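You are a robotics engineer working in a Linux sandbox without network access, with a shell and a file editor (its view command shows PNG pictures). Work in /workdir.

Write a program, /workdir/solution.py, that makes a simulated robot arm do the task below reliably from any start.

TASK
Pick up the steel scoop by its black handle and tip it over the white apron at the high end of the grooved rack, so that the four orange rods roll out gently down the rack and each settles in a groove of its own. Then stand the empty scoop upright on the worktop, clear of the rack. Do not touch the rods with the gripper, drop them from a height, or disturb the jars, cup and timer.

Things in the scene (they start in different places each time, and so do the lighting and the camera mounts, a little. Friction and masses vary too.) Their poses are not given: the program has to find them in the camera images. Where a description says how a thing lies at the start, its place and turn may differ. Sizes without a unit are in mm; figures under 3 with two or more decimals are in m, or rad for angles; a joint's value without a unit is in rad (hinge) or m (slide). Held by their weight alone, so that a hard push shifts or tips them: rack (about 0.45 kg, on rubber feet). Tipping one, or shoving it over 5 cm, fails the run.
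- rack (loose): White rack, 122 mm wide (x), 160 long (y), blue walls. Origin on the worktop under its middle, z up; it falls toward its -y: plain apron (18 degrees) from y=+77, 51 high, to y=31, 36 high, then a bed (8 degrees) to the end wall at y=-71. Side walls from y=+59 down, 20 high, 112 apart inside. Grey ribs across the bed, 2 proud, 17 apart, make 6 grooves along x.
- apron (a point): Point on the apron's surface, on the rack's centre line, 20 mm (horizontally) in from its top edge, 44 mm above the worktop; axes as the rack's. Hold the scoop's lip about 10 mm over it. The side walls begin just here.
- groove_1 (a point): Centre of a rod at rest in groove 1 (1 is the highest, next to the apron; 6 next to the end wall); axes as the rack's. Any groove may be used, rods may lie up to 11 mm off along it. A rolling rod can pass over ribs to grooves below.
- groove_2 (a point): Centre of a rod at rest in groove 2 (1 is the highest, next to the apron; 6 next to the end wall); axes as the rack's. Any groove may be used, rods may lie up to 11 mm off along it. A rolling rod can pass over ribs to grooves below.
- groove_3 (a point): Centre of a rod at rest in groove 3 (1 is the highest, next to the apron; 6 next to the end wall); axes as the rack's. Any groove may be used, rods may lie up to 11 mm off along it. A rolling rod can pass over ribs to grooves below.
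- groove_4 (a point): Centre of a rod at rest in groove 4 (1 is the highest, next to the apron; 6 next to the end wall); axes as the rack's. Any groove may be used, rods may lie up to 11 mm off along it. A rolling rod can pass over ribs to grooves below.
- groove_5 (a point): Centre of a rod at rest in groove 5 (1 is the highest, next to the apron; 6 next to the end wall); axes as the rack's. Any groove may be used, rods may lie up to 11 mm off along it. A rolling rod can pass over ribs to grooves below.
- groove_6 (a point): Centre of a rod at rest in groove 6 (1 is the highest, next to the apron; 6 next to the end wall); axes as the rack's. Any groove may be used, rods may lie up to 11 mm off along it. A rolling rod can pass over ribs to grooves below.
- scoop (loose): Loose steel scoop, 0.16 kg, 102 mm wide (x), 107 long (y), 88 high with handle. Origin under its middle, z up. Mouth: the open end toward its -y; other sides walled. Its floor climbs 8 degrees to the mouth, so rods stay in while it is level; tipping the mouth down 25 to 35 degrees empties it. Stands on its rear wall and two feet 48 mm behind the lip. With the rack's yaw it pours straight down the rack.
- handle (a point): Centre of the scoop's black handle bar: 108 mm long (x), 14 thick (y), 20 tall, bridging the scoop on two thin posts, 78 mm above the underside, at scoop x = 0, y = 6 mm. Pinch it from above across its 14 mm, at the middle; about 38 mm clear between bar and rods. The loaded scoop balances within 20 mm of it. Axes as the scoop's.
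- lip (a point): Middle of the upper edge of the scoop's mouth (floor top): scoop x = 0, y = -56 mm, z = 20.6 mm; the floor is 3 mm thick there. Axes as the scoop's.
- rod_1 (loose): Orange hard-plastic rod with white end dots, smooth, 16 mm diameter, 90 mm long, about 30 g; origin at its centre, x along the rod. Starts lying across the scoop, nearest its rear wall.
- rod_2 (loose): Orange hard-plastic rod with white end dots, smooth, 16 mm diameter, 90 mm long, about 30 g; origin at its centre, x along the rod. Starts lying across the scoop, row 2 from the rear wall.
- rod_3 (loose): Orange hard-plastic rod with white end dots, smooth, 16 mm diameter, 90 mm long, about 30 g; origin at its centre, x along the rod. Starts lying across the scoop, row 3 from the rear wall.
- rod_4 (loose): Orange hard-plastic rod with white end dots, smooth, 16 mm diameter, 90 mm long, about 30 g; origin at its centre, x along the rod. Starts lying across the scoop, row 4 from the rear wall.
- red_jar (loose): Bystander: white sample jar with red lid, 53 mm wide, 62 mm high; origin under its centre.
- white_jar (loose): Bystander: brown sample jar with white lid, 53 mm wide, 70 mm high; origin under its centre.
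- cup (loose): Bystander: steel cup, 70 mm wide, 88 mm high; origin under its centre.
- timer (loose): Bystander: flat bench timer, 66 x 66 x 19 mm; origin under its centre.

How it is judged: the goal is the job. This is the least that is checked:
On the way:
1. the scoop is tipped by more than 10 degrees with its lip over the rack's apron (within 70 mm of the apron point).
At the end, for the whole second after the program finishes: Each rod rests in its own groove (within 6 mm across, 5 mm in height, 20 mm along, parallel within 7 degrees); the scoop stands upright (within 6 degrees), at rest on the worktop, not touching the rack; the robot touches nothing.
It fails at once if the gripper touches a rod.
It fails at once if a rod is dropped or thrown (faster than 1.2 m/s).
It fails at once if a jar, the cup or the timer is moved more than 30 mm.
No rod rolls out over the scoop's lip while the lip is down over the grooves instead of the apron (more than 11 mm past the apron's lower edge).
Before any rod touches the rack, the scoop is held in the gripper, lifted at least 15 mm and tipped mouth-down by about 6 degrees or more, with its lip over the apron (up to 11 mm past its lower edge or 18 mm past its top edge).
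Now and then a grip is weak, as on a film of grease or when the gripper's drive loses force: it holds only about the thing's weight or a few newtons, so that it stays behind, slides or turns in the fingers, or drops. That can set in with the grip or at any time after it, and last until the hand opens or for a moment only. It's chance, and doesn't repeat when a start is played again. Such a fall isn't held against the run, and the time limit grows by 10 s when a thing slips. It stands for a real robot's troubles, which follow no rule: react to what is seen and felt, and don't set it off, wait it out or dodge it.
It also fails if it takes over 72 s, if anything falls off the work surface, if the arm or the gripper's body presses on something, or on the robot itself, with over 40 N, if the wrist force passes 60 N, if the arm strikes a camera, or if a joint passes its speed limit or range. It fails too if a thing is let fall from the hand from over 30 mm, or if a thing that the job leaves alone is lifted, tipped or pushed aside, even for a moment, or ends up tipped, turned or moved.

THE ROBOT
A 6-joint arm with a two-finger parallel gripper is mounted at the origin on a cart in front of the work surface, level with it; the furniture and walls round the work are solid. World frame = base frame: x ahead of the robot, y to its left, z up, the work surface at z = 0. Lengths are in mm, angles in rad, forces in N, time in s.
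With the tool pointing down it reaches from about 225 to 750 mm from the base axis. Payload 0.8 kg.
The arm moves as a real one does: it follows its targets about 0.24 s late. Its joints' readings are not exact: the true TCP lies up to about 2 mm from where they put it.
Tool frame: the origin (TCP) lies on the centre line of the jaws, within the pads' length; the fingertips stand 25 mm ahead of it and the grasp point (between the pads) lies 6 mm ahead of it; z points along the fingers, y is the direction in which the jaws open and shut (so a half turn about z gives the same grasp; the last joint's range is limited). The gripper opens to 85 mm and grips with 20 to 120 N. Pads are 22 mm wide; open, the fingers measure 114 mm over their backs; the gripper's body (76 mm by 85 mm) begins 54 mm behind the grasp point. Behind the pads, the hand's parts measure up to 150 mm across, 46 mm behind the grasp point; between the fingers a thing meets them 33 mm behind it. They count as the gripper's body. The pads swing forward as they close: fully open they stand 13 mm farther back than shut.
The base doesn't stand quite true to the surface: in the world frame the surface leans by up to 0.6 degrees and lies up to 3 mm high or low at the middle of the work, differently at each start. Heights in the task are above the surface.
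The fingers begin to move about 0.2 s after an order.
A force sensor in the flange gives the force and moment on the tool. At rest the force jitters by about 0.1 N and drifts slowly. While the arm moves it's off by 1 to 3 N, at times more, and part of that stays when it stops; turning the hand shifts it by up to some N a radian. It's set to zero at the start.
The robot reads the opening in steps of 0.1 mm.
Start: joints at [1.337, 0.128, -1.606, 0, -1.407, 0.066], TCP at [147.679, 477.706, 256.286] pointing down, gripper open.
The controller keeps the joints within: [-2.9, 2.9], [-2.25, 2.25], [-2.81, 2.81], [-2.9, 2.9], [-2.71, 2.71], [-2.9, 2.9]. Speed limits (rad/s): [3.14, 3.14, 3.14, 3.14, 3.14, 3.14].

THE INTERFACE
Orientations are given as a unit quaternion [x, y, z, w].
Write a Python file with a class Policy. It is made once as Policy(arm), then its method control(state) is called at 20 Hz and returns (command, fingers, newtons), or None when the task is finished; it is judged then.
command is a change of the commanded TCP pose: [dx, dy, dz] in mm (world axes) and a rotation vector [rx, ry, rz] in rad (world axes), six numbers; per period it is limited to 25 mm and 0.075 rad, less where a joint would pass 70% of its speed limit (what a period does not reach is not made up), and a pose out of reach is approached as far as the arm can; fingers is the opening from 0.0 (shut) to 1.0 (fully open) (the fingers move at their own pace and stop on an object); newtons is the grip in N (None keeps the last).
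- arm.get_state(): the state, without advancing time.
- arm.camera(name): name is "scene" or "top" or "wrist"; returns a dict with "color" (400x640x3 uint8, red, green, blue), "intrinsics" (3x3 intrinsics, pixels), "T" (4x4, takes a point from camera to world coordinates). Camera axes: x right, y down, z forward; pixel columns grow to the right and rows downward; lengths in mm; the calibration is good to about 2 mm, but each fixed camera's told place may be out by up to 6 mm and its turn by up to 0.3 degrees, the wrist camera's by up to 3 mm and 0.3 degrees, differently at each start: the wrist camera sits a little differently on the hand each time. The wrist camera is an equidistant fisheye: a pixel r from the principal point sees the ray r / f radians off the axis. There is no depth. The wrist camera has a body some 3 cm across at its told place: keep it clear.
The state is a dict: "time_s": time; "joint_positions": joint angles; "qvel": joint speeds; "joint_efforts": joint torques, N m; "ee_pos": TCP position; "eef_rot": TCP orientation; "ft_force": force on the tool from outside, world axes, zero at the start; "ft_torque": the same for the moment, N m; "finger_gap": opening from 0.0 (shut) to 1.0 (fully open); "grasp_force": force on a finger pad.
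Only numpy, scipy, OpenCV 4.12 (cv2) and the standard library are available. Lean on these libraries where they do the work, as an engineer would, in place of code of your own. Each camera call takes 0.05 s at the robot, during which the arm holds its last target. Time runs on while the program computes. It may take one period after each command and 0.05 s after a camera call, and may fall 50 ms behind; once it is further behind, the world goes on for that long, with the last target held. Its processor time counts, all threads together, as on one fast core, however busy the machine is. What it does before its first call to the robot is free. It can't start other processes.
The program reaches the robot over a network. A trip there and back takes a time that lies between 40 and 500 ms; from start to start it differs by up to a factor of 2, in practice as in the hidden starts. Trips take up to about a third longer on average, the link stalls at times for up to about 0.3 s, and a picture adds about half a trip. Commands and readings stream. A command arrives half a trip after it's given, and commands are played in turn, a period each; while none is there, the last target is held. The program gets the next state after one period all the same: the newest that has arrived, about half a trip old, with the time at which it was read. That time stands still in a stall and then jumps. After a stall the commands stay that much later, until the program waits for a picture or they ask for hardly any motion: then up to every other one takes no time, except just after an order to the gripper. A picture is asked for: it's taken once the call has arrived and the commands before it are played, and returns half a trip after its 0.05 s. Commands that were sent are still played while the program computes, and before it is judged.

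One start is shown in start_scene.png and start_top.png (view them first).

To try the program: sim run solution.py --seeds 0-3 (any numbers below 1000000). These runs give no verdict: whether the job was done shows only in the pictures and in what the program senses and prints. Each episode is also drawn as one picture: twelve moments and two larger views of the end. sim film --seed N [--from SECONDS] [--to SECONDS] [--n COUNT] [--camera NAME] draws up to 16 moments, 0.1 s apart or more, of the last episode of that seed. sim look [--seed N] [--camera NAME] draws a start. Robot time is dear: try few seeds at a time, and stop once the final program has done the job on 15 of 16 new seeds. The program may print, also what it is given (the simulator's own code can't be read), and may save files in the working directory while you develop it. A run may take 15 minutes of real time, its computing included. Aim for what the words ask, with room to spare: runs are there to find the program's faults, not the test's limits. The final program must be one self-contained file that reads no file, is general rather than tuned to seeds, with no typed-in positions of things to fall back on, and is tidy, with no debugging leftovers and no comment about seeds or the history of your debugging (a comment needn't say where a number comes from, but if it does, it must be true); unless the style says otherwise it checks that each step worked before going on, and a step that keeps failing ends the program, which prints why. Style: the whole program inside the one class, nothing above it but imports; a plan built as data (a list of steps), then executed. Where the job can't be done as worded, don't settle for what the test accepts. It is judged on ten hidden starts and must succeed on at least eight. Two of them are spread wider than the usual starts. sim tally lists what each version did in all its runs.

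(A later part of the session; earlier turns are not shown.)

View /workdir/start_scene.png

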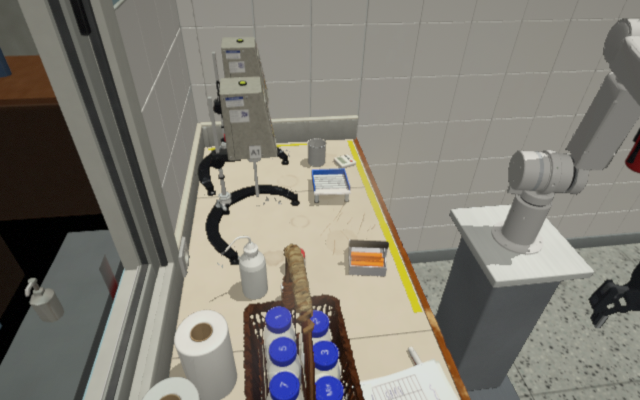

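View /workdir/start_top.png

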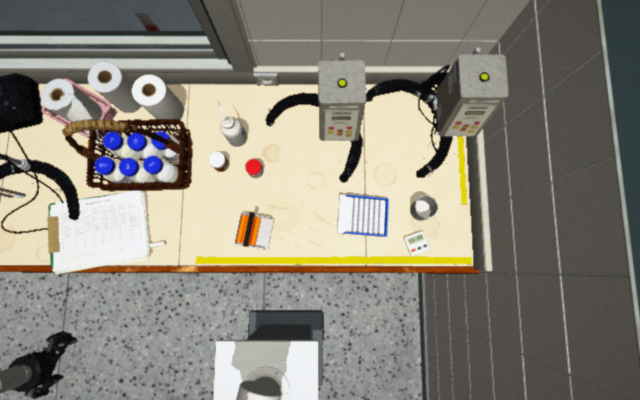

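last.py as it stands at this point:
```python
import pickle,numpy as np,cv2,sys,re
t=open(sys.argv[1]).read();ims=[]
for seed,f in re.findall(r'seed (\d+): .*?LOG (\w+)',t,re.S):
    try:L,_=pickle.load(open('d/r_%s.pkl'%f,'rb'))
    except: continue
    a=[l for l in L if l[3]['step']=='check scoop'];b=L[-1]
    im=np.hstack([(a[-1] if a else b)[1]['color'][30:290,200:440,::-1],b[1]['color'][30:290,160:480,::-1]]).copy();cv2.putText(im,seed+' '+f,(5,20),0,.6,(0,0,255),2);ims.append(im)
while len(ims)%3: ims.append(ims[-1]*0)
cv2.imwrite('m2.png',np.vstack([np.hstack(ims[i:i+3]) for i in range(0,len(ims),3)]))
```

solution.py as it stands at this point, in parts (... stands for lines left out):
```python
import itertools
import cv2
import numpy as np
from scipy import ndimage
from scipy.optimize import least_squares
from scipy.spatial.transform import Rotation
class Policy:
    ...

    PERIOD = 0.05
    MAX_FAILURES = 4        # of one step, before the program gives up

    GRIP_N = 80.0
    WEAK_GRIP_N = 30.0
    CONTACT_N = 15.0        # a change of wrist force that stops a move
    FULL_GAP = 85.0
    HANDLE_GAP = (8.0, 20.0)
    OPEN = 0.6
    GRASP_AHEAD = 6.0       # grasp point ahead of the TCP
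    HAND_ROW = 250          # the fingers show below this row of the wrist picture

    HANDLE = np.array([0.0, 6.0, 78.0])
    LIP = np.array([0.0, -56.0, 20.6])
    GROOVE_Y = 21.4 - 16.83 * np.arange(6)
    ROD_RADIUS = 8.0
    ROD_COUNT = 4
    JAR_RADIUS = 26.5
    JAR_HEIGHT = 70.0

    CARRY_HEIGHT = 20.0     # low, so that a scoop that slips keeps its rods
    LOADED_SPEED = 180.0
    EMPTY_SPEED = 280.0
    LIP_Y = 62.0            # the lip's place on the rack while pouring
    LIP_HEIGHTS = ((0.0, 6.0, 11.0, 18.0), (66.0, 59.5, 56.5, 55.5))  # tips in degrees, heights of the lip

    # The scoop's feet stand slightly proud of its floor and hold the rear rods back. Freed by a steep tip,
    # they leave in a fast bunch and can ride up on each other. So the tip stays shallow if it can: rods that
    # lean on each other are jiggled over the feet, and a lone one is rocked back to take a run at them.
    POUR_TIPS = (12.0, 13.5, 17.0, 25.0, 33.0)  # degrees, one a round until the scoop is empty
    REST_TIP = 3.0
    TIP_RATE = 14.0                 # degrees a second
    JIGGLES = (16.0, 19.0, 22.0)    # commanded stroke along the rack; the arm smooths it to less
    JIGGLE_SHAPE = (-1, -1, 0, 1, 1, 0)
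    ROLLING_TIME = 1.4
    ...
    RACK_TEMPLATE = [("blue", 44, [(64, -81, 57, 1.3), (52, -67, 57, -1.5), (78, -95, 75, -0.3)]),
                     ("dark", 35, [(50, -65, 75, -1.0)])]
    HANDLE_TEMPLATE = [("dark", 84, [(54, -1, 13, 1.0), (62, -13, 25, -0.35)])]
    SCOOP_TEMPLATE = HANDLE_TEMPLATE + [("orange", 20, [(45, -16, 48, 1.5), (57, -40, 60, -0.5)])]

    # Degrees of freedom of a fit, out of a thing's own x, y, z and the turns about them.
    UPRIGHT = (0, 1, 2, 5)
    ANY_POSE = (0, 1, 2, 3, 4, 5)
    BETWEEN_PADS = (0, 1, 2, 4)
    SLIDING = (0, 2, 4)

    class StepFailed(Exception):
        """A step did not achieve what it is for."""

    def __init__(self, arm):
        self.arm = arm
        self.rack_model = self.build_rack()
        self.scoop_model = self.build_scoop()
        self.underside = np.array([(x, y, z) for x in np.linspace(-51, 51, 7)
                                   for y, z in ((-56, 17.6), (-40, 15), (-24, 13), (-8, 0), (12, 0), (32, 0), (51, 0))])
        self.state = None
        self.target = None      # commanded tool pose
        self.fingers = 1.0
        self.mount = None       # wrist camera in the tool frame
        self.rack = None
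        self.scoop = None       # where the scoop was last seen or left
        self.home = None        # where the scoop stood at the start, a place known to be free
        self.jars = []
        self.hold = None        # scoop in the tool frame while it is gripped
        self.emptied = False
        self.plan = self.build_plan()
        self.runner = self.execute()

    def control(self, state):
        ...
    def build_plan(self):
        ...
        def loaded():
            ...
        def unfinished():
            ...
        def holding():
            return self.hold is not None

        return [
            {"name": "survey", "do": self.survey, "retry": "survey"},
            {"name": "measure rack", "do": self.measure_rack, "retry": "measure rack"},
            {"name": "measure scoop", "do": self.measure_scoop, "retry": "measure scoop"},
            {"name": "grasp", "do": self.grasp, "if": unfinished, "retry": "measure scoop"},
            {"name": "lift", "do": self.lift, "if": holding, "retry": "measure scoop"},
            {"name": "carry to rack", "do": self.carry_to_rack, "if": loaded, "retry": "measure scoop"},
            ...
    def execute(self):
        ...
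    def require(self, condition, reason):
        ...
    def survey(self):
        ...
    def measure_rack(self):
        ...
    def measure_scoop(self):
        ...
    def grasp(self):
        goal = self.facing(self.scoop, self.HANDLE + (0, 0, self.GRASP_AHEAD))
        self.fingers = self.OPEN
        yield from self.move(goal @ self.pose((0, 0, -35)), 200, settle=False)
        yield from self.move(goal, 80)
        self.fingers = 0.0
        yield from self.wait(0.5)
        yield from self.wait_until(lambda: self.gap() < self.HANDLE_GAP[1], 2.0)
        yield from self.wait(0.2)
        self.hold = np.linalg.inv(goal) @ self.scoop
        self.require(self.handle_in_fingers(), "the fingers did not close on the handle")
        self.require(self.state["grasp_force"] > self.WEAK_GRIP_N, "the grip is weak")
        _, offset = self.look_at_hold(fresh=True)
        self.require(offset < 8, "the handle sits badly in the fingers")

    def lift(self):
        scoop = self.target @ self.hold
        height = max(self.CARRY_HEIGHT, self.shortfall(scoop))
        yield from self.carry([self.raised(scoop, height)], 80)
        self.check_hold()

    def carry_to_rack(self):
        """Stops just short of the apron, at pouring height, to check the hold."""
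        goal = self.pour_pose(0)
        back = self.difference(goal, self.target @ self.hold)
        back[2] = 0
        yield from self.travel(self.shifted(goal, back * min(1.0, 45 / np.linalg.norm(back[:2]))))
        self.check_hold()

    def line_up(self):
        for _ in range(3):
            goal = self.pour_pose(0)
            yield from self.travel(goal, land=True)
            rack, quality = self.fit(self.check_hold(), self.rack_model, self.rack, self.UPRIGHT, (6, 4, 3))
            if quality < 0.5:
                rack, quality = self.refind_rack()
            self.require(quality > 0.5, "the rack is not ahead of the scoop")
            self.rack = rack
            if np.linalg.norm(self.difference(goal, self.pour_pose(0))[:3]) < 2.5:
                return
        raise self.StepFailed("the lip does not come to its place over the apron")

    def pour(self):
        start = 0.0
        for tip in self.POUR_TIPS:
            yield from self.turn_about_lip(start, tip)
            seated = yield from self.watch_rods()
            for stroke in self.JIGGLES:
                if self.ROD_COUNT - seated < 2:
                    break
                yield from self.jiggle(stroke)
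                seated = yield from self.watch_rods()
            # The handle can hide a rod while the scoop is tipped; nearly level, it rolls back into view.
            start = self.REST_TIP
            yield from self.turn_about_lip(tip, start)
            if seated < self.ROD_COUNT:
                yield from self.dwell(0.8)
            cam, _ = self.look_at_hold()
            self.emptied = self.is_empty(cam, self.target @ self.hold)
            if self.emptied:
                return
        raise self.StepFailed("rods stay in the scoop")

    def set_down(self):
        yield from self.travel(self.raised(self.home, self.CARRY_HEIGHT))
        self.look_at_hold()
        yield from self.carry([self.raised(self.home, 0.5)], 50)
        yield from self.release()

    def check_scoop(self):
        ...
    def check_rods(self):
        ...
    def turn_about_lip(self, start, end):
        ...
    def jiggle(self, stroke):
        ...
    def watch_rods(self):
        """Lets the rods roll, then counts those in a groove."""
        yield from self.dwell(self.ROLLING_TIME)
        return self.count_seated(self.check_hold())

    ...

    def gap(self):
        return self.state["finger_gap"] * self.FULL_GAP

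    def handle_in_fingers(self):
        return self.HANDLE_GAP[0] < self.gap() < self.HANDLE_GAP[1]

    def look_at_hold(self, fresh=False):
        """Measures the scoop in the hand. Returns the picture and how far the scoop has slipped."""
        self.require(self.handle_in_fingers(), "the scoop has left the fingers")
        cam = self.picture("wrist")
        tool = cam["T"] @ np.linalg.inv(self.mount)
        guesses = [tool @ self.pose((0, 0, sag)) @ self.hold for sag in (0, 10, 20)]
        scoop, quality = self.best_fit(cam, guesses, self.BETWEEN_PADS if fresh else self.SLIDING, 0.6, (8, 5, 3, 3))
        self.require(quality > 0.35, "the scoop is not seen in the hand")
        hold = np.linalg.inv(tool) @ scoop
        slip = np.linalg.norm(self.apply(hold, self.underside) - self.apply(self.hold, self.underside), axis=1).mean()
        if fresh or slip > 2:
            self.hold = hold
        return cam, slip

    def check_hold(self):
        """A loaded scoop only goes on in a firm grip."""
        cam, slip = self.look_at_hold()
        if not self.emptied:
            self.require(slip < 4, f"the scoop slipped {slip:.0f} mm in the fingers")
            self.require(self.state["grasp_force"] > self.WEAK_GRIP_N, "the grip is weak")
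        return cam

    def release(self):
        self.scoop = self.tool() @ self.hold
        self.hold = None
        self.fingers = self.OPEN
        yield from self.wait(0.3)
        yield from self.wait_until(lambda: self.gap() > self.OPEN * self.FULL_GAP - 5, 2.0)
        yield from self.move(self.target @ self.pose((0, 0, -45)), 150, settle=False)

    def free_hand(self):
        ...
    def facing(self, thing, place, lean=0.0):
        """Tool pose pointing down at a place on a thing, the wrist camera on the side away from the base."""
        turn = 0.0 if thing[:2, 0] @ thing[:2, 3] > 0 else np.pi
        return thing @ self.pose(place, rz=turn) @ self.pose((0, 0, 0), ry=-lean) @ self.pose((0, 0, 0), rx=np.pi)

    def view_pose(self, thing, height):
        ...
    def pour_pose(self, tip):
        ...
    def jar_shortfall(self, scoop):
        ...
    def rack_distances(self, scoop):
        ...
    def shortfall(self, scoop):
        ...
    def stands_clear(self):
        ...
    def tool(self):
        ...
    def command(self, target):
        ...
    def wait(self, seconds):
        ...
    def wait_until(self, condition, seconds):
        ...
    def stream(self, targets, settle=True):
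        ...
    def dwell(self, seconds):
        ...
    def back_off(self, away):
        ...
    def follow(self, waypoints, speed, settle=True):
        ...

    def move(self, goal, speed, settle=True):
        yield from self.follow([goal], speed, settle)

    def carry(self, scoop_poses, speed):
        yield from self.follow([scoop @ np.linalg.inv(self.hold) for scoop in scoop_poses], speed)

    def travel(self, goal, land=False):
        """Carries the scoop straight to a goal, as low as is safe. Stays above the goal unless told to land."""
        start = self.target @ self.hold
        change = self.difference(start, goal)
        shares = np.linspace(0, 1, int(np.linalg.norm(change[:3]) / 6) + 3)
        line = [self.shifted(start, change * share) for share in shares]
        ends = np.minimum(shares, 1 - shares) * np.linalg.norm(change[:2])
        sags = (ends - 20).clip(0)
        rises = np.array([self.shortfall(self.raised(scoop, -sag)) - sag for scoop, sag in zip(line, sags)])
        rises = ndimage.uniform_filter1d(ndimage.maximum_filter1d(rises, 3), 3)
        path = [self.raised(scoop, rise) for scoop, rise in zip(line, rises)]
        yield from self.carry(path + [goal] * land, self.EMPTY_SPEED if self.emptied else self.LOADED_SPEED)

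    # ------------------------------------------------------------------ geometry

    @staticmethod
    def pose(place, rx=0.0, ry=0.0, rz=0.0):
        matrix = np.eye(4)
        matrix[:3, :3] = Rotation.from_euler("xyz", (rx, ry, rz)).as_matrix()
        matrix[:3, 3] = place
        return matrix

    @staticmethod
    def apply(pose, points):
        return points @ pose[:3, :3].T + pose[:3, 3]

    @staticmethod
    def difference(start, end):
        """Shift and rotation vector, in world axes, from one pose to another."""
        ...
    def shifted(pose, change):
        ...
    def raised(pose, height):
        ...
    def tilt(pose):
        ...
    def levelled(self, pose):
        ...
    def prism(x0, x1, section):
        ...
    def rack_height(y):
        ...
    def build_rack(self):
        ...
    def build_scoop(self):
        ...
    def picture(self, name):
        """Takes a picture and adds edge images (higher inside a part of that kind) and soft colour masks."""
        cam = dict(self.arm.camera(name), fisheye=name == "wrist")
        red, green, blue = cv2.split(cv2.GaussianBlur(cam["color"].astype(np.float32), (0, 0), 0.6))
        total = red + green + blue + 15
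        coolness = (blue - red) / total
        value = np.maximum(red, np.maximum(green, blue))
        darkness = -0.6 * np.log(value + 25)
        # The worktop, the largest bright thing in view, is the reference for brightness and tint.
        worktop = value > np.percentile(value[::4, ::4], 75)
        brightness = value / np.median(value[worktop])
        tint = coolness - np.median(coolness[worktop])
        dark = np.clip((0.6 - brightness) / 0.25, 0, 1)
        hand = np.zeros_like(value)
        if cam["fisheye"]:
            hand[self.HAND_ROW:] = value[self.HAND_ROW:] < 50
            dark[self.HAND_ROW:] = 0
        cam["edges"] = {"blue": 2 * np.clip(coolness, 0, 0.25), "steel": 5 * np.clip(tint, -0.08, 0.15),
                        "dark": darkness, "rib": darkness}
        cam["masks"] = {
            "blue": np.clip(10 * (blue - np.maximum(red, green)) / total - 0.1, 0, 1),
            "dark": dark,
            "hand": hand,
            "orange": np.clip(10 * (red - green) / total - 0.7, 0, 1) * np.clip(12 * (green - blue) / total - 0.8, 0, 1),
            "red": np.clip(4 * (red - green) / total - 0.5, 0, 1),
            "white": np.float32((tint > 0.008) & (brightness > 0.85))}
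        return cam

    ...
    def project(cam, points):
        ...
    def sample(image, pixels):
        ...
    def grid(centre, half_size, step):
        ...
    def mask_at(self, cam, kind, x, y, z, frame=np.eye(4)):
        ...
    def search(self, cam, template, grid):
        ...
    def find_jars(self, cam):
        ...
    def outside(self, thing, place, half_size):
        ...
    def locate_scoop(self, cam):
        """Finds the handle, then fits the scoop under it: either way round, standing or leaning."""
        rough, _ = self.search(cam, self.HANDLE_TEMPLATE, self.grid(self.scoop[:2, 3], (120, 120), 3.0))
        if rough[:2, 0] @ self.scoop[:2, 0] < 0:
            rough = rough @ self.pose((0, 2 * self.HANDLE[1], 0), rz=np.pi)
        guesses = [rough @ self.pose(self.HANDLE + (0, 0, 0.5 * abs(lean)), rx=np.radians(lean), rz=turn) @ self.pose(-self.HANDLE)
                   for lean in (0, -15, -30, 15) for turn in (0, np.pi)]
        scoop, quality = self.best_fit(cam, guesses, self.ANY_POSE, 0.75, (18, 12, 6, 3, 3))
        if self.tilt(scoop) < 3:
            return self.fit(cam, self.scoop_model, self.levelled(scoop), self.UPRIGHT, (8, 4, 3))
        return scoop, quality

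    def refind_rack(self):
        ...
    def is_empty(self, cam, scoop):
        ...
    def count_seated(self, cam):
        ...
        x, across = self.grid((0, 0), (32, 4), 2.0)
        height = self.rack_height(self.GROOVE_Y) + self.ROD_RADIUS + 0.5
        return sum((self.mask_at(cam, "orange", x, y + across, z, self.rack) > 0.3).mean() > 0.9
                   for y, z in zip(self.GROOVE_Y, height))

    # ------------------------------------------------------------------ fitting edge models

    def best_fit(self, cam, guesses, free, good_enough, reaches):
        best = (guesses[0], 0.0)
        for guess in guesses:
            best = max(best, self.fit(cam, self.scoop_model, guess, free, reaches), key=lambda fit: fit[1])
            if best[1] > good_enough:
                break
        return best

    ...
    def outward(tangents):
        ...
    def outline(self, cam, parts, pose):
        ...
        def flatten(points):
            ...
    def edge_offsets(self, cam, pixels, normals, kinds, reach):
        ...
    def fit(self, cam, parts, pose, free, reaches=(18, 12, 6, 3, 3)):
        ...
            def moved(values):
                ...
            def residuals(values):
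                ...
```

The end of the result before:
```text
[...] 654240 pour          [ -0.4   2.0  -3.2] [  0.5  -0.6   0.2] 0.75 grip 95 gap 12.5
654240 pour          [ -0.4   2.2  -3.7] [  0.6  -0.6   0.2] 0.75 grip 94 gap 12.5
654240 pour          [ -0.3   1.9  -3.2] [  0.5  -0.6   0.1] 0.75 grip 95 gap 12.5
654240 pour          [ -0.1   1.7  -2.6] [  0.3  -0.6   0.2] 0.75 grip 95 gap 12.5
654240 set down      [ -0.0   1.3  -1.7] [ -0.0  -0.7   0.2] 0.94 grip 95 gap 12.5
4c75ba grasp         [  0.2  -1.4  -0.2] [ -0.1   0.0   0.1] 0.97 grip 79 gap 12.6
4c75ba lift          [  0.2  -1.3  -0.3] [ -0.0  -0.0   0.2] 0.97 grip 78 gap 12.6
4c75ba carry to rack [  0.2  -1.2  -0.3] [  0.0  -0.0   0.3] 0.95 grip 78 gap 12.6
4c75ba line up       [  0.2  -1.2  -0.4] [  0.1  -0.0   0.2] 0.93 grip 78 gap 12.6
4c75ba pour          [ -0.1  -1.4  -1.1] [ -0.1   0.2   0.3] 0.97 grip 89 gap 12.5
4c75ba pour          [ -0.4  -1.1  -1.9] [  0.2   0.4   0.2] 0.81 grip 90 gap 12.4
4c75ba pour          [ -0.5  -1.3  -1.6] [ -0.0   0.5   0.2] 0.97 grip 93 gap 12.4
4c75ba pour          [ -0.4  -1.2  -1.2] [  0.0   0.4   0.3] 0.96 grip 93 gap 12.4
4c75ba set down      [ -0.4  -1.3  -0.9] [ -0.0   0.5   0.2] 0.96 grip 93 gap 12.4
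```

```bash
cd /workdir; python3 - <<'E'
s=open('solution.py').read()
def rep(a,b):
    global s
    assert s.count(a)==1,a
    s=s.replace(a,b)
def between(a,b,c):
    global s
    i=s.index(a);j=s.index(b,i);s=s[:i]+c+s[j:]
rep("""    BETWEEN_PADS = (0, 1, 2, 4)
    SLIDING = (0, 2, 4)
""","")
between("    def look_at_hold","    def release",'''    def hold_change(self, old, new):
        return np.linalg.norm(self.apply(new, self.underside) - self.apply(old, self.underside), axis=1).mean()

    def look_at_hold(self):
        """Takes a wrist picture, and from it corrects the scoop's pose in the hand."""
        self.require(self.handle_in_fingers(), "the scoop has left the fingers")
        cam = self.picture("wrist")
        tool = cam["T"] @ np.linalg.inv(self.mount)
        guesses = [tool @ self.pose((0, 0, sag)) @ self.hold for sag in (0, 10, 20)]
        scoop, quality = self.best_fit(cam, guesses, 0.6, (8, 5, 3, 3))
        self.require(quality > 0.4, "the scoop is not seen in the hand")
        hold = np.linalg.inv(tool) @ scoop
        if quality > 0.85 or self.hold_change(self.hold, hold) > 3:
            self.hold = hold
        return cam

    def check_hold(self, allowed_slip):
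        """A loaded scoop only goes on in a firm grip."""
        cam = self.look_at_hold()
        if not self.emptied:
            slip = self.hold_change(self.first_hold, self.hold)
            self.require(slip < allowed_slip, f"the scoop slipped {slip:.0f} mm in the fingers")
            self.require(self.state["grasp_force"] > self.WEAK_GRIP_N, "the grip is weak")
        return cam

''')
rep('''        self.hold = np.linalg.inv(goal) @ self.scoop
''','''        self.hold = planned = np.linalg.inv(goal) @ self.scoop
''')
rep('''        _, offset = self.look_at_hold(fresh=True)
        self.require(offset < 8, "the handle sits badly in the fingers")''','''        self.look_at_hold()
        self.first_hold = self.hold
        self.require(self.hold_change(planned, self.hold) < 10, "the handle sits badly in the fingers")''')
s=s.replace("        self.check_hold()\n","        self.check_hold(self.SLIP_ON_WAY)\n").replace("self.check_hold()","self.check_hold(self.SLIP_AT_RACK)")
rep('''            cam, _ = self.look_at_hold()
''','''            cam = self.look_at_hold()
''')
rep("        self.emptied = False\n","        self.first_hold = None  # the same, just after gripping\n        self.emptied = False\n")
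rep("    FULL_GAP = 85.0\n","    SLIP_ON_WAY = 4.0       # slip in the fingers at which the scoop is put back and gripped afresh\n    SLIP_AT_RACK = 9.0\n    FULL_GAP = 85.0\n")
rep("self.best_fit(cam, guesses, self.ANY_POSE, 0.75,","self.best_fit(cam, guesses, 0.8,")
between("    def best_fit","    @staticmethod\n    def outward",'''    def best_fit(self, cam, guesses, good_enough, reaches):
        """Fits the scoop from guesses, likeliest first. A later one has to be clearly better."""
        best, best_quality = guesses[0], 0.0
        for guess in guesses:
            scoop, quality = self.fit(cam, self.scoop_model, guess, self.ANY_POSE, reaches)
            if quality > best_quality + 0.05:
                best, best_quality = scoop, quality
            if best_quality > good_enough:
                break
        return best, best_quality

''')
rep("10 * (red - green) / total - 0.7","12 * (red - green) / total - 0.7")
open('solution.py','w').write(s)
d=open('devtail.py').read()
i=d.index("    def look_at_hold");j=d.index("    def fit(")
d=d[:i]+'''    def look_at_hold(s):
        r=super().look_at_hold()
        if s.first_hold is not None and s._step!='grasp': s._m.append('slip%.1f'%s.hold_change(s.first_hold,s.hold))
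        return r
'''+d[j:]
open('devtail.py','w').write(d)
E
cat > inj.py <<'E'

_B2=Policy
class Policy(_B2):
    _n=None
    def inject(s,r):
        if s._n is None and s._step==STEP and s.state['time_s']>s._t0+DELAY: s._n=0; print('INJECT',s.state['time_s'])
        if s._n is not None and s._n<8:
            s._n+=1; return r[0],0.2,20
        return r
E
inj(){ (cat solution.py devtail.py inj.py; echo "STEP='$2';DELAY=$3") > dev$1.py; sim run dev$1.py --seeds $1 > o$1.txt; }
inj 31 'carry to rack' 0.6; inj 32 'line up' 0.6; inj 33 pour 3.0; inj 34 'set down' 0.6; cat o3[1-4].txt > o.txt; cat o.txt; python3 last.py o.txt
```

View /workdir/m2.png

```text
seed 31: ran (51.61 s, 0.26 s of it while the program computed)
  peaks (forces smoothed over 0.04 s; joint_speed as a share of its limit): {'wrist_N': 3.52, 'joint_speed': 0.48}
  printed:
    LOG 156ab0
    INJECT 9.7833
    10.5 s: 'carry to rack' failed: the scoop slipped 54 mm in the fingers
    46.1 s: 'check rods' failed: 2 of 4 rods lie in a groove
    47.2 s: 'check rods' failed: 2 of 4 rods lie in a groove
    48.4 s: 'check rods' failed: 2 of 4 rods lie in a groove
    49.5 s: 'check rods' failed: 2 of 4 rods lie in a groove
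    Giving up: 'check rods' keeps failing: 2 of 4 rods lie in a groove
    survey@0.0 measure rack@0.0 R1.00[ 533.9 -214.7    2.6] measure scoop@3.7 q0.99 grasp@5.5 q0.96 lift@8.0 q0.96 slip0.0 carry to rack@9.2 q0.65 slip54.3 measure scoop@12.0 q1.00 grasp@13.2 q0.95 lift@15.8 q0.91 slip0.1 carry to rack@17.2 q0.91 slip0.1 line up@18.0 q0.73 slip0.1 R0.96[ 534.  -215.6    2.6] pour@19.4 q0.75 slip0.1 SEATED1 q0.75 slip0.1 SEATED1 q0.75 slip0.1 SEATED1 q0.74 slip0.1 SEATED1 q0.74 slip0.1 q0.76 slip0.1 SEATED2 q0.75 slip0.1 SEATED2 q0.75 slip0.1 SEATED2 q0.76 slip0.1 SEATED2 q0.74 slip0.1 set down@39.2 q0.96 slip1.6 check scoop@43.2 q1.00 check rods@44.2 R0.81[ 533.9 -215.9    2.8] SEATED2 check rods@46.8 R0.81[ 533.9 -215.9    2.7] SEATED2 check rods@48.0 R0.81[ 533.9 -215.9    2.7] SEATED2 check rods@49.1 R0.81[ 533.9 -215.9    2.7] SEATED2
seed 31 drawn, picture: /workdir/pics/film_29_31.png
1 run
seed 32: ran (41.57 s, 0.23 s of it while the program computed)
  peaks (forces smoothed over 0.04 s; joint_speed as a share of its limit): {'wrist_N': 11.21, 'joint_speed': 0.34}
  printed:
    LOG 5e9798
    INJECT 12.0333
    12.6 s: 'line up' failed: the scoop slipped 19 mm in the fingers
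    Done: each rod lies in its own groove and the scoop stands clear of the rack.
    survey@0.0 measure rack@0.0 R0.98[ 447.3 -121.3    3.9] measure scoop@3.7 q0.96 grasp@5.7 q0.97 lift@8.3 q0.98 slip0.1 carry to rack@9.3 q0.98 slip0.2 line up@11.4 q0.77 slip18.6 q0.91 slip20.2 measure scoop@17.4 q0.96 grasp@18.3 q0.97 lift@20.9 q0.97 slip0.2 carry to rack@22.0 q0.96 slip0.3 line up@24.1 q0.75 slip0.3 R0.97[ 447.6 -121.2    3.9] pour@25.1 q0.77 slip0.3 SEATED3 q0.74 slip0.3 q0.77 slip3.0 SEATED4 q0.74 slip3.0 set down@32.8 q0.97 slip2.1 check scoop@37.1 q0.97 check rods@38.0 R0.65[ 447.5 -121.8    4.3] SEATED4
seed 32 drawn, picture: /workdir/pics/film_30_32.png
1 run
seed 33: ran (54.24 s, 0.24 s of it while the program computed)
  peaks (forces smoothed over 0.04 s; joint_speed as a share of its limit): {'wrist_N': 13.28, 'joint_speed': 0.45}
  printed:
    LOG 5b4360
    INJECT 16.7667
    17.6 s: 'pour' failed: the hand met something
    Done: each rod lies in its own groove and the scoop stands clear of the rack.
    survey@0.0 measure rack@0.0 R0.98[ 484.  -255.6    2.2] measure scoop@3.8 q1.00 grasp@6.2 q0.94 lift@8.8 q0.94 slip0.1 carry to rack@9.9 q0.95 slip0.5 line up@12.6 q0.78 slip0.5 R0.98[ 483.9 -254.9    2.2] pour@13.7 q0.80 slip0.5 SEATED1 q0.93 slip15.3 measure scoop@23.0 q1.00 grasp@23.9 q0.95 lift@26.4 q0.94 slip0.1 carry to rack@27.5 q0.96 slip0.4 line up@30.5 q0.77 slip0.4 R0.93[ 483.9 -254.9    2.1] pour@31.6 q0.78 slip0.4 SEATED1 q0.82 slip0.4 SEATED1 q0.79 slip0.4 SEATED2 q0.81 slip0.4 SEATED3 q0.77 slip0.4 q0.77 slip0.4 SEATED4 q0.77 slip0.4 set down@44.9 q0.94 slip0.6 check scoop@49.4 q1.00 check rods@50.3 R0.66[ 483.9 -255.8    2.5] SEATED4
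seed 33 drawn, picture: /workdir/pics/film_31_33.png
1 run
seed 34: ran (31.66 s, 0.25 s of it while the program computed)
  peaks (forces smoothed over 0.04 s; joint_speed as a share of its limit): {'wrist_N': 10.64, 'joint_speed': 0.49}
  printed:
    LOG 9fb220
    INJECT 20.9583
    Done: each rod lies in its own groove and the scoop stands clear of the rack.
    survey@0.0 measure rack@0.0 R0.97[ 480.9 -361.6   -0.7] measure scoop@4.0 q0.99 grasp@6.7 q0.96 lift@9.2 q0.97 slip0.2 carry to rack@10.2 q0.91 slip0.6 line up@13.8 q0.76 slip0.6 R0.96[ 481.5 -361.1    0.2] pour@14.9 q0.80 slip0.6 SEATED1 q0.83 slip0.6 SEATED4 q0.78 slip0.6 set down@20.3 q0.94 slip24.4 check scoop@26.2 q1.00 check rods@27.2 R0.65[ 480.9 -361.8   -0.5] SEATED4
seed 34 drawn, picture: /workdir/pics/film_32_34.png
1 run
```

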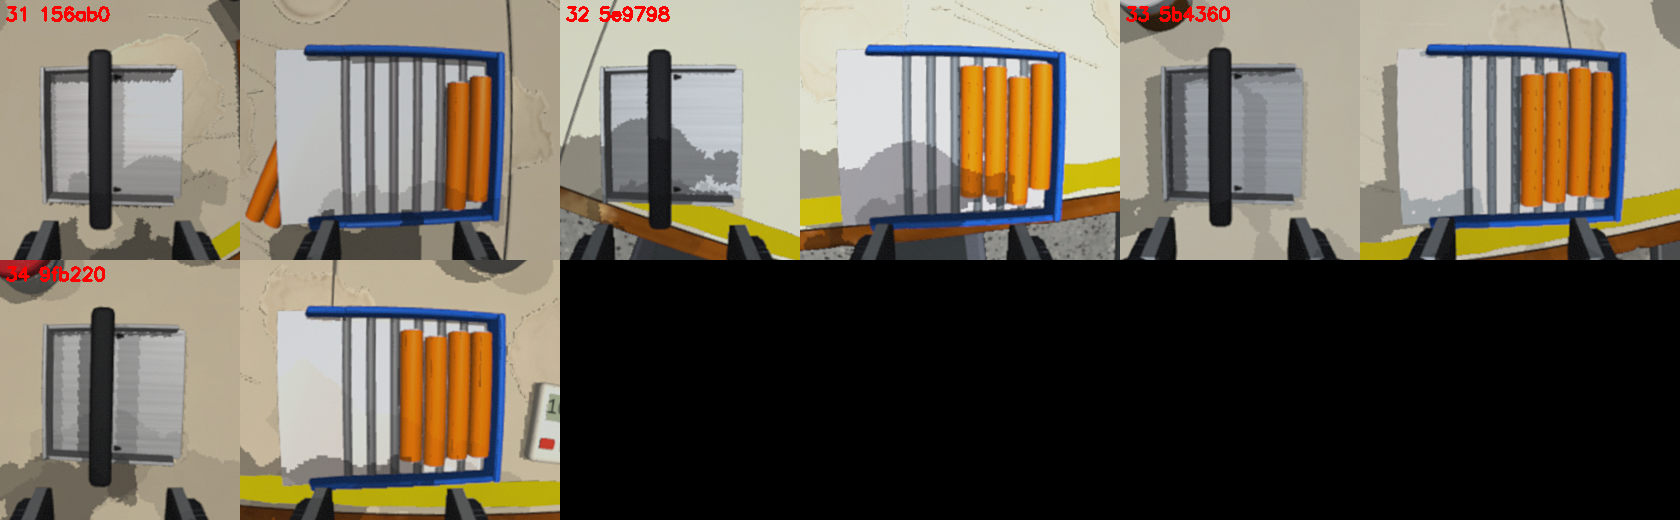

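```bash
cd /workdir; sim film --seed 31 --from 9.8 --to 11.3 --n 16 --camera wrist; cp $(ls -t pics/part* | head -1) m.png; python3 -c "
import pickle,numpy as np
np.set_printoptions(precision=1,suppress=True)
L,S=pickle.load(open('d/r_156ab0.pkl','rb'))
for s in S:
  if 9.2<s['time_s']<11: print('%.2f'%s['time_s'],s['ee_pos'],s['finger_gap']*85,s['grasp_force'])"
```

View /workdir/m.png

```text
picture: /workdir/pics/part_3_31.png
9.48 [538.7   3.8 106.9] 12.764929742388759 79.54358696937561
9.53 [538.7   3.8 106.9] 12.764929742388759 79.51889276504517
9.58 [538.7   3.8 106.9] 12.764929742388759 79.55459475517273
9.63 [538.7   3.8 107. ] 12.764929742388759 79.53357696533203
9.68 [538.7   3.6 107.1] 12.764929742388759 79.53239321708679
9.72 [538.6   2.8 107.6] 12.764929742388759 79.55165505409241
9.78 [538.6   0.7 108.7] 12.764929742388759 79.55515623092651
9.83 [538.5  -2.1 110.2] 12.764929742388759 79.57210063934326
9.88 [538.5  -5.8 112.2] 12.764929742388759 79.56555604934692
9.93 [538.5 -10.3 114.6] 12.764929742388759 79.51865315437317
9.98 [538.5 -15.3 117.2] 12.764929742388759 79.56276297569275
10.03 [538.4 -19.6 119.5] 12.764929742388759 79.56461548805237
10.08 [538.4 -25.6 122.7] 12.764929742388759 79.54886198043823
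10.13 [538.5 -30.3 125.4] 16.661592505854802 0.0
10.18 [538.7 -34.4 127.9] 16.93032786885246 0.0
10.23 [538.8 -37.4 129.8] 17.06469555035129 0.0
10.27 [538.8 -38.9 130.6] 17.06469555035129 0.0
10.32 [538.7 -40.8 131.5] 17.06469555035129 0.0
10.38 [538.4 -41.9 131.9] 17.06469555035129 0.0
10.43 [538.2 -42.4 132. ] 17.06469555035129 0.0
10.47 [538.1 -42.7 132. ] 17.06469555035129 0.0
10.72 [537.8 -43.4 132.1] 0.0 0.0
10.78 [537.8 -43.5 132.1] 0.0 0.0
10.83 [537.8 -43.5 132.1] 0.0 0.0
10.88 [537.8 -43.5 132.1] 0.0 0.0
10.93 [537.8 -43.6 132.1] 0.0 0.0
10.97 [537.8 -43.6 132.1] 0.0 0.0
```

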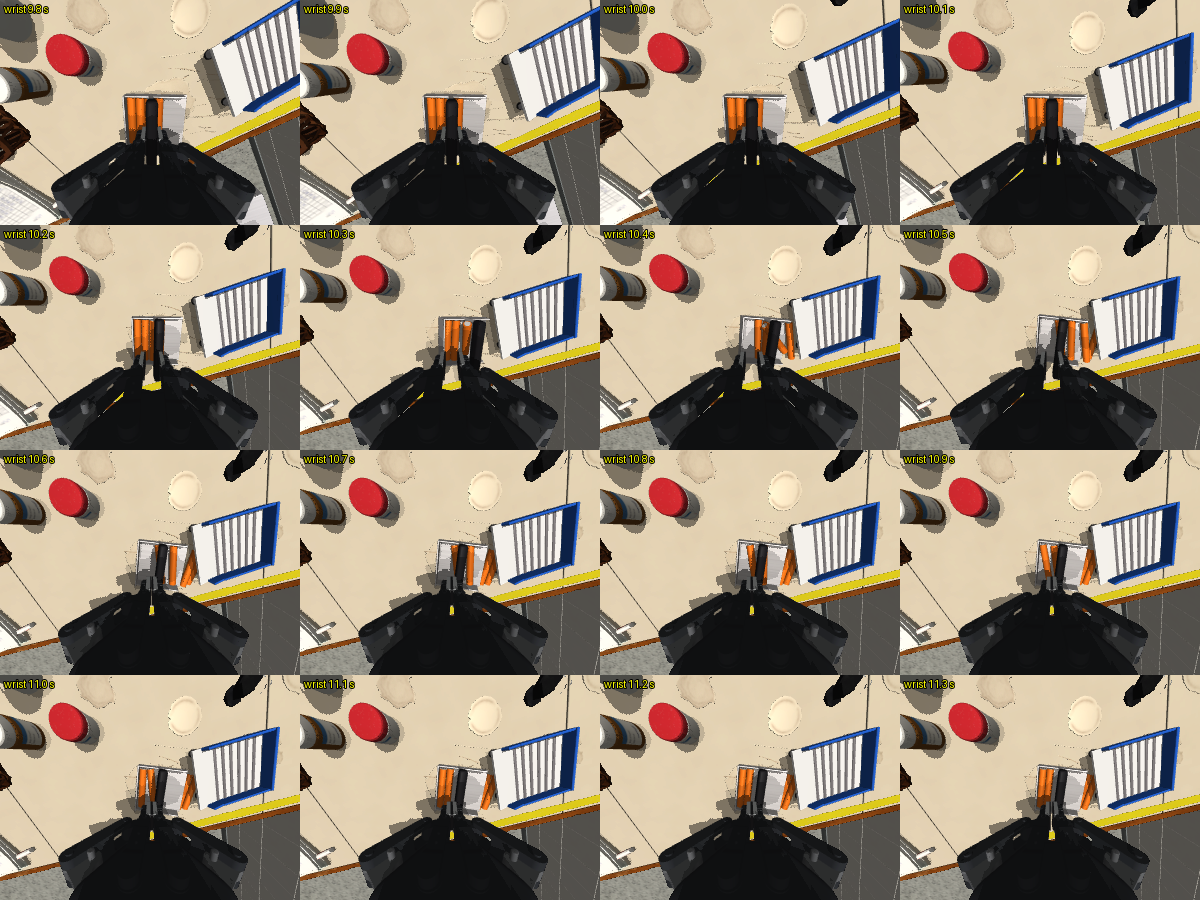

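```bash
cd /workdir; python3 - <<'E'
s=open('solution.py').read()
def rep(a,b):
    global s
    assert s.count(a)==1,a
    s=s.replace(a,b)
def between(a,b,c):
    global s
    i=s.index(a);j=s.index(b,i);s=s[:i]+c+s[j:]
between("    def carry_to_rack","    def line_up",'''    def carry_to_rack(self):
        """Stops just short of the rack, still low, to check the hold before rising over the apron."""
        line = self.line(self.target @ self.hold, self.pour_pose(0))
        short_of_rack = [scoop for scoop in line if self.rack_distances(scoop)[1].min() > 20]
        if short_of_rack:
            yield from self.travel(short_of_rack[-1], self.LOADED_SPEED)
            self.check_hold(self.SLIP_ON_WAY)

''')
rep("self.travel(goal, land=True)","self.travel(goal, self.LINE_UP_SPEED, land=True)")
rep("self.travel(self.raised(self.home, self.CARRY_HEIGHT))","self.travel(self.home, self.EMPTY_SPEED if self.emptied else self.LOADED_SPEED)")
rep("    EMPTY_SPEED = 280.0\n","    EMPTY_SPEED = 260.0\n    LINE_UP_SPEED = 90.0\n    RAMP = 0.35             # steepest slope of a carry, so that the lagging arm cuts no corner\n")
between("    def travel(","    # ------------------------------------------------------------------ geometry",'''    def travel(self, goal, speed, land=False):
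        """Carries the scoop straight to a goal, as low as is safe. Stays above the goal unless told to land."""
        line = [self.raised(scoop, -scoop[2, 3]) for scoop in self.line(self.target @ self.hold, goal)]
        places = np.array([scoop[:2, 3] for scoop in line])
        safe = np.array([self.shortfall(scoop) for scoop in line])
        heights = (safe - self.RAMP * np.linalg.norm(places[:, None] - places, axis=2)).max(axis=1)
        path = [self.raised(scoop, height) for scoop, height in zip(line, heights)]
        yield from self.carry(path + [goal] if land else path, speed)

''')
rep('''    @staticmethod
    def raised(''','''    def line(self, start, end):
        """Poses some 6 mm apart from one pose to another."""
        change = self.difference(start, end)
        return [self.shifted(start, change * share) for share in np.linspace(0, 1, int(np.linalg.norm(change[:3]) / 6) + 3)]

    @staticmethod
    def raised(''')
rep('''the wrist camera on the side away from the base."""
        turn = 0.0 if thing[:2, 0] @ thing[:2, 3] > 0 else np.pi''','''turned so that the last joint has room at the rack."""
        turn = 0.0 if self.rack[:2, 0] @ self.rack[:2, 3] > 0 else np.pi''')
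rep('''            seated = yield from self.watch_rods()
            for stroke in self.JIGGLES:
                if self.ROD_COUNT - seated < 2:
                    break
                yield from self.jiggle(stroke)
                seated = yield from self.watch_rods()
''','''            left = yield from self.watch_rods()
            for stroke in self.JIGGLES:
                if left < 2:
                    break
                yield from self.jiggle(stroke)
                left = yield from self.watch_rods()
''')
rep("            if seated < self.ROD_COUNT:\n","            if left:\n")
rep('''"""Lets the rods roll, then counts those in a groove."""
        yield from self.dwell(self.ROLLING_TIME)
        return self.count_seated(self.check_hold(self.SLIP_AT_RACK))''','''"""Lets the rods roll, then tells how many may still be in the scoop."""
        yield from self.dwell(self.ROLLING_TIME)
        cam = self.check_hold(self.SLIP_AT_RACK)
        left = self.ROD_COUNT - self.count_seated(cam)
        return min(left, 1) if self.is_empty(cam, self.target @ self.hold) else left''')
open('solution.py','w').write(s)
E
cat > clr.py <<'E'
import pickle,numpy as np,sys,re
from solution import Policy
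P=Policy(None);U=np.array([(x,y,z) for x in(-51,0,51) for y,z in [(y,17.6-.1405*(y+56)) for y in np.arange(-56,48,2)]+[(-8,0),(50,0)]])
for seed,f in re.findall(r'seed (\d+): .*?LOG (\w+)',open(sys.argv[1]).read(),re.S):
    L,S=pickle.load(open('d/r_%s.pkl'%f,'rb'));o={}
    for s in S:
        n=[l for l in L if l[2]['time_s']<s['time_s']]
        if not n or s['step'] not in('carry to rack','line up','pour','set down'):continue
        nx=[l for l in L if l[2]['time_s']>=s['time_s']];e=nx[0][3] if nx else n[-1][3]
        if e['hold'] is None: continue
        P.state=s;q=P.apply(np.linalg.inv(e['rack'])@P.tool()@e['hold'],U);m=(abs(q[:,0])<63)&(abs(q[:,1])<79)
        if m.any():
            h=P.rack_height(q[m,1])+20*((abs(q[m,0])>55)&(q[m,1]<58));o[s['step']]=min(o.get(s['step'],99),round(float((q[m,2]-h).min()),1))
    print(seed,o)
E
sed -i 's/s._n<8/s._n<16/; s/r\[0\],0.2,20/r[0],0.3,20/' inj.py
inj(){ (cat solution.py devtail.py inj.py; echo "STEP='$2';DELAY=$3") > dev$1.py; sim run dev$1.py --seeds $1 > o$1.txt; }
inj 35 'carry to rack' 1.0; inj 36 pour 0.2; inj 37 pour 4.0; inj 38 'set down' 0.0; cat o3[5-8].txt > o.txt; cat o.txt; python3 last.py o.txt; python3 clr.py o.txt
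```

View /workdir/m2.png

```text
seed 35: ran (43.07 s, 0.35 s of it while the program computed)
  peaks (forces smoothed over 0.04 s; joint_speed as a share of its limit): {'wrist_N': 6.72, 'joint_speed': 0.45}
  printed:
    LOG ccd957
    INJECT 10.25
    11.0 s: 'carry to rack' failed: the scoop has left the fingers
    Done: each rod lies in its own groove and the scoop stands clear of the rack.
    survey@0.0 measure rack@0.0 R0.96[ 488.9 -247.5   -0.2] measure scoop@3.8 q1.00 grasp@5.7 q0.97 lift@8.2 q0.97 slip0.0 carry to rack@9.2 q0.42 slip21.0 measure scoop@15.0 q0.99 grasp@16.1 q0.97 lift@18.7 q0.97 slip0.2 carry to rack@19.7 q0.97 slip0.1 line up@21.5 q0.71 slip0.1 R0.95[ 489.6 -247.7   -0.9] pour@23.3 q0.70 slip0.1 SEATED1 q0.72 slip0.1 SEATED2 q0.71 slip0.1 SEATED3 q0.73 slip0.1 q0.71 slip0.1 SEATED4 q0.72 slip0.1 set down@34.6 q0.97 slip1.5 check scoop@38.6 q1.00 check rods@39.5 R0.65[ 489.  -247.7    0.2] SEATED4
seed 35 drawn, picture: /workdir/pics/film_33_35.png
1 run
seed 36: ran (47.06 s, 0.37 s of it while the program computed)
  peaks (forces smoothed over 0.04 s; joint_speed as a share of its limit): {'wrist_N': 17.33, 'joint_speed': 0.44}
  printed:
    LOG baf921
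    INJECT 13.5083
    14.8 s: 'pour' failed: the hand met something
    Done: each rod lies in its own groove and the scoop stands clear of the rack.
    survey@0.0 measure rack@0.0 R0.95[ 477.6 -192.     3.1] measure scoop@3.7 q1.00 grasp@5.8 q0.96 lift@8.4 q0.96 slip0.1 carry to rack@9.4 q0.96 slip0.2 line up@11.5 q0.77 slip0.2 R0.98[ 477.8 -191.6    3.3] pour@13.3 q0.96 slip15.5 measure scoop@19.4 q1.00 grasp@20.5 q0.96 lift@23.1 q0.96 slip0.1 carry to rack@24.1 q0.96 slip0.2 line up@26.3 q0.77 slip0.2 R0.98[ 477.8 -195.8    3.1] q0.76 slip0.2 R0.97[ 477.9 -195.8    3.2] pour@28.8 q0.81 slip0.2 SEATED1 q0.81 slip0.2 SEATED2 q0.75 slip0.2 q0.81 slip0.2 SEATED4 q0.79 slip0.2 set down@38.2 q0.97 slip1.0 check scoop@42.4 q0.99 check rods@43.4 R0.64[ 477.6 -196.5    3. ] SEATED4
seed 36 drawn, picture: /workdir/pics/film_34_36.png
1 run
seed 37: ran (18.49 s, 0.77 s of it while the program computed)
  peaks (forces smoothed over 0.04 s; joint_speed as a share of its limit): {'wrist_N': 34.89, 'joint_speed': 0.4}
  printed:
    LOG a5f207
    11.5 s: 'measure scoop' failed: the wrist camera does not show the scoop
    15.0 s: 'measure scoop' failed: the hand met something
    15.9 s: 'measure scoop' failed: the hand met something
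    16.8 s: 'measure scoop' failed: the hand met something
    Giving up: 'measure scoop' keeps failing: the hand met something
    survey@0.0 measure rack@0.0 R0.99[459.9 -76.3  -1.1] measure scoop@3.3 q0.22 q0.97 q0.27 measure scoop@12.3 measure scoop@15.3 measure scoop@16.2
seed 37 drawn, picture: /workdir/pics/film_35_37.png
1 run
seed 38: stopped at 45.09 s: the arm or the gripper's body pressed on something with over 40 N (45.09 s, 0.88 s of it while the program computed)
  peaks (forces smoothed over 0.04 s; joint_speed as a share of its limit): {'wrist_N': 39.86, 'joint_speed': 0.49}
  printed:
    LOG e92e4c
    INJECT 22.875
    23.8 s: 'set down' failed: the hand met something
    38.1 s: 'measure scoop' failed: the arm did not reach its goal
    43.2 s: 'measure scoop' failed: the arm did not reach its goal
seed 38 drawn, picture: /workdir/pics/film_36_38.png
1 run
35 {'line up': 8.7, 'pour': 3.2, 'set down': 6.4}
36 {'line up': 8.6, 'pour': 3.2, 'set down': 6.2}
37 {}
Traceback (most recent call last):
  File "/workdir/clr.py", line 5, in <module>
    L,S=pickle.load(open('d/r_%s.pkl'%f,'rb'));o={}
                    ~~~~^^^^^^^^^^^^^^^^^^^^^
FileNotFoundError: [Errno 2] No such file or directory: 'd/r_e92e4c.pkl'
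```

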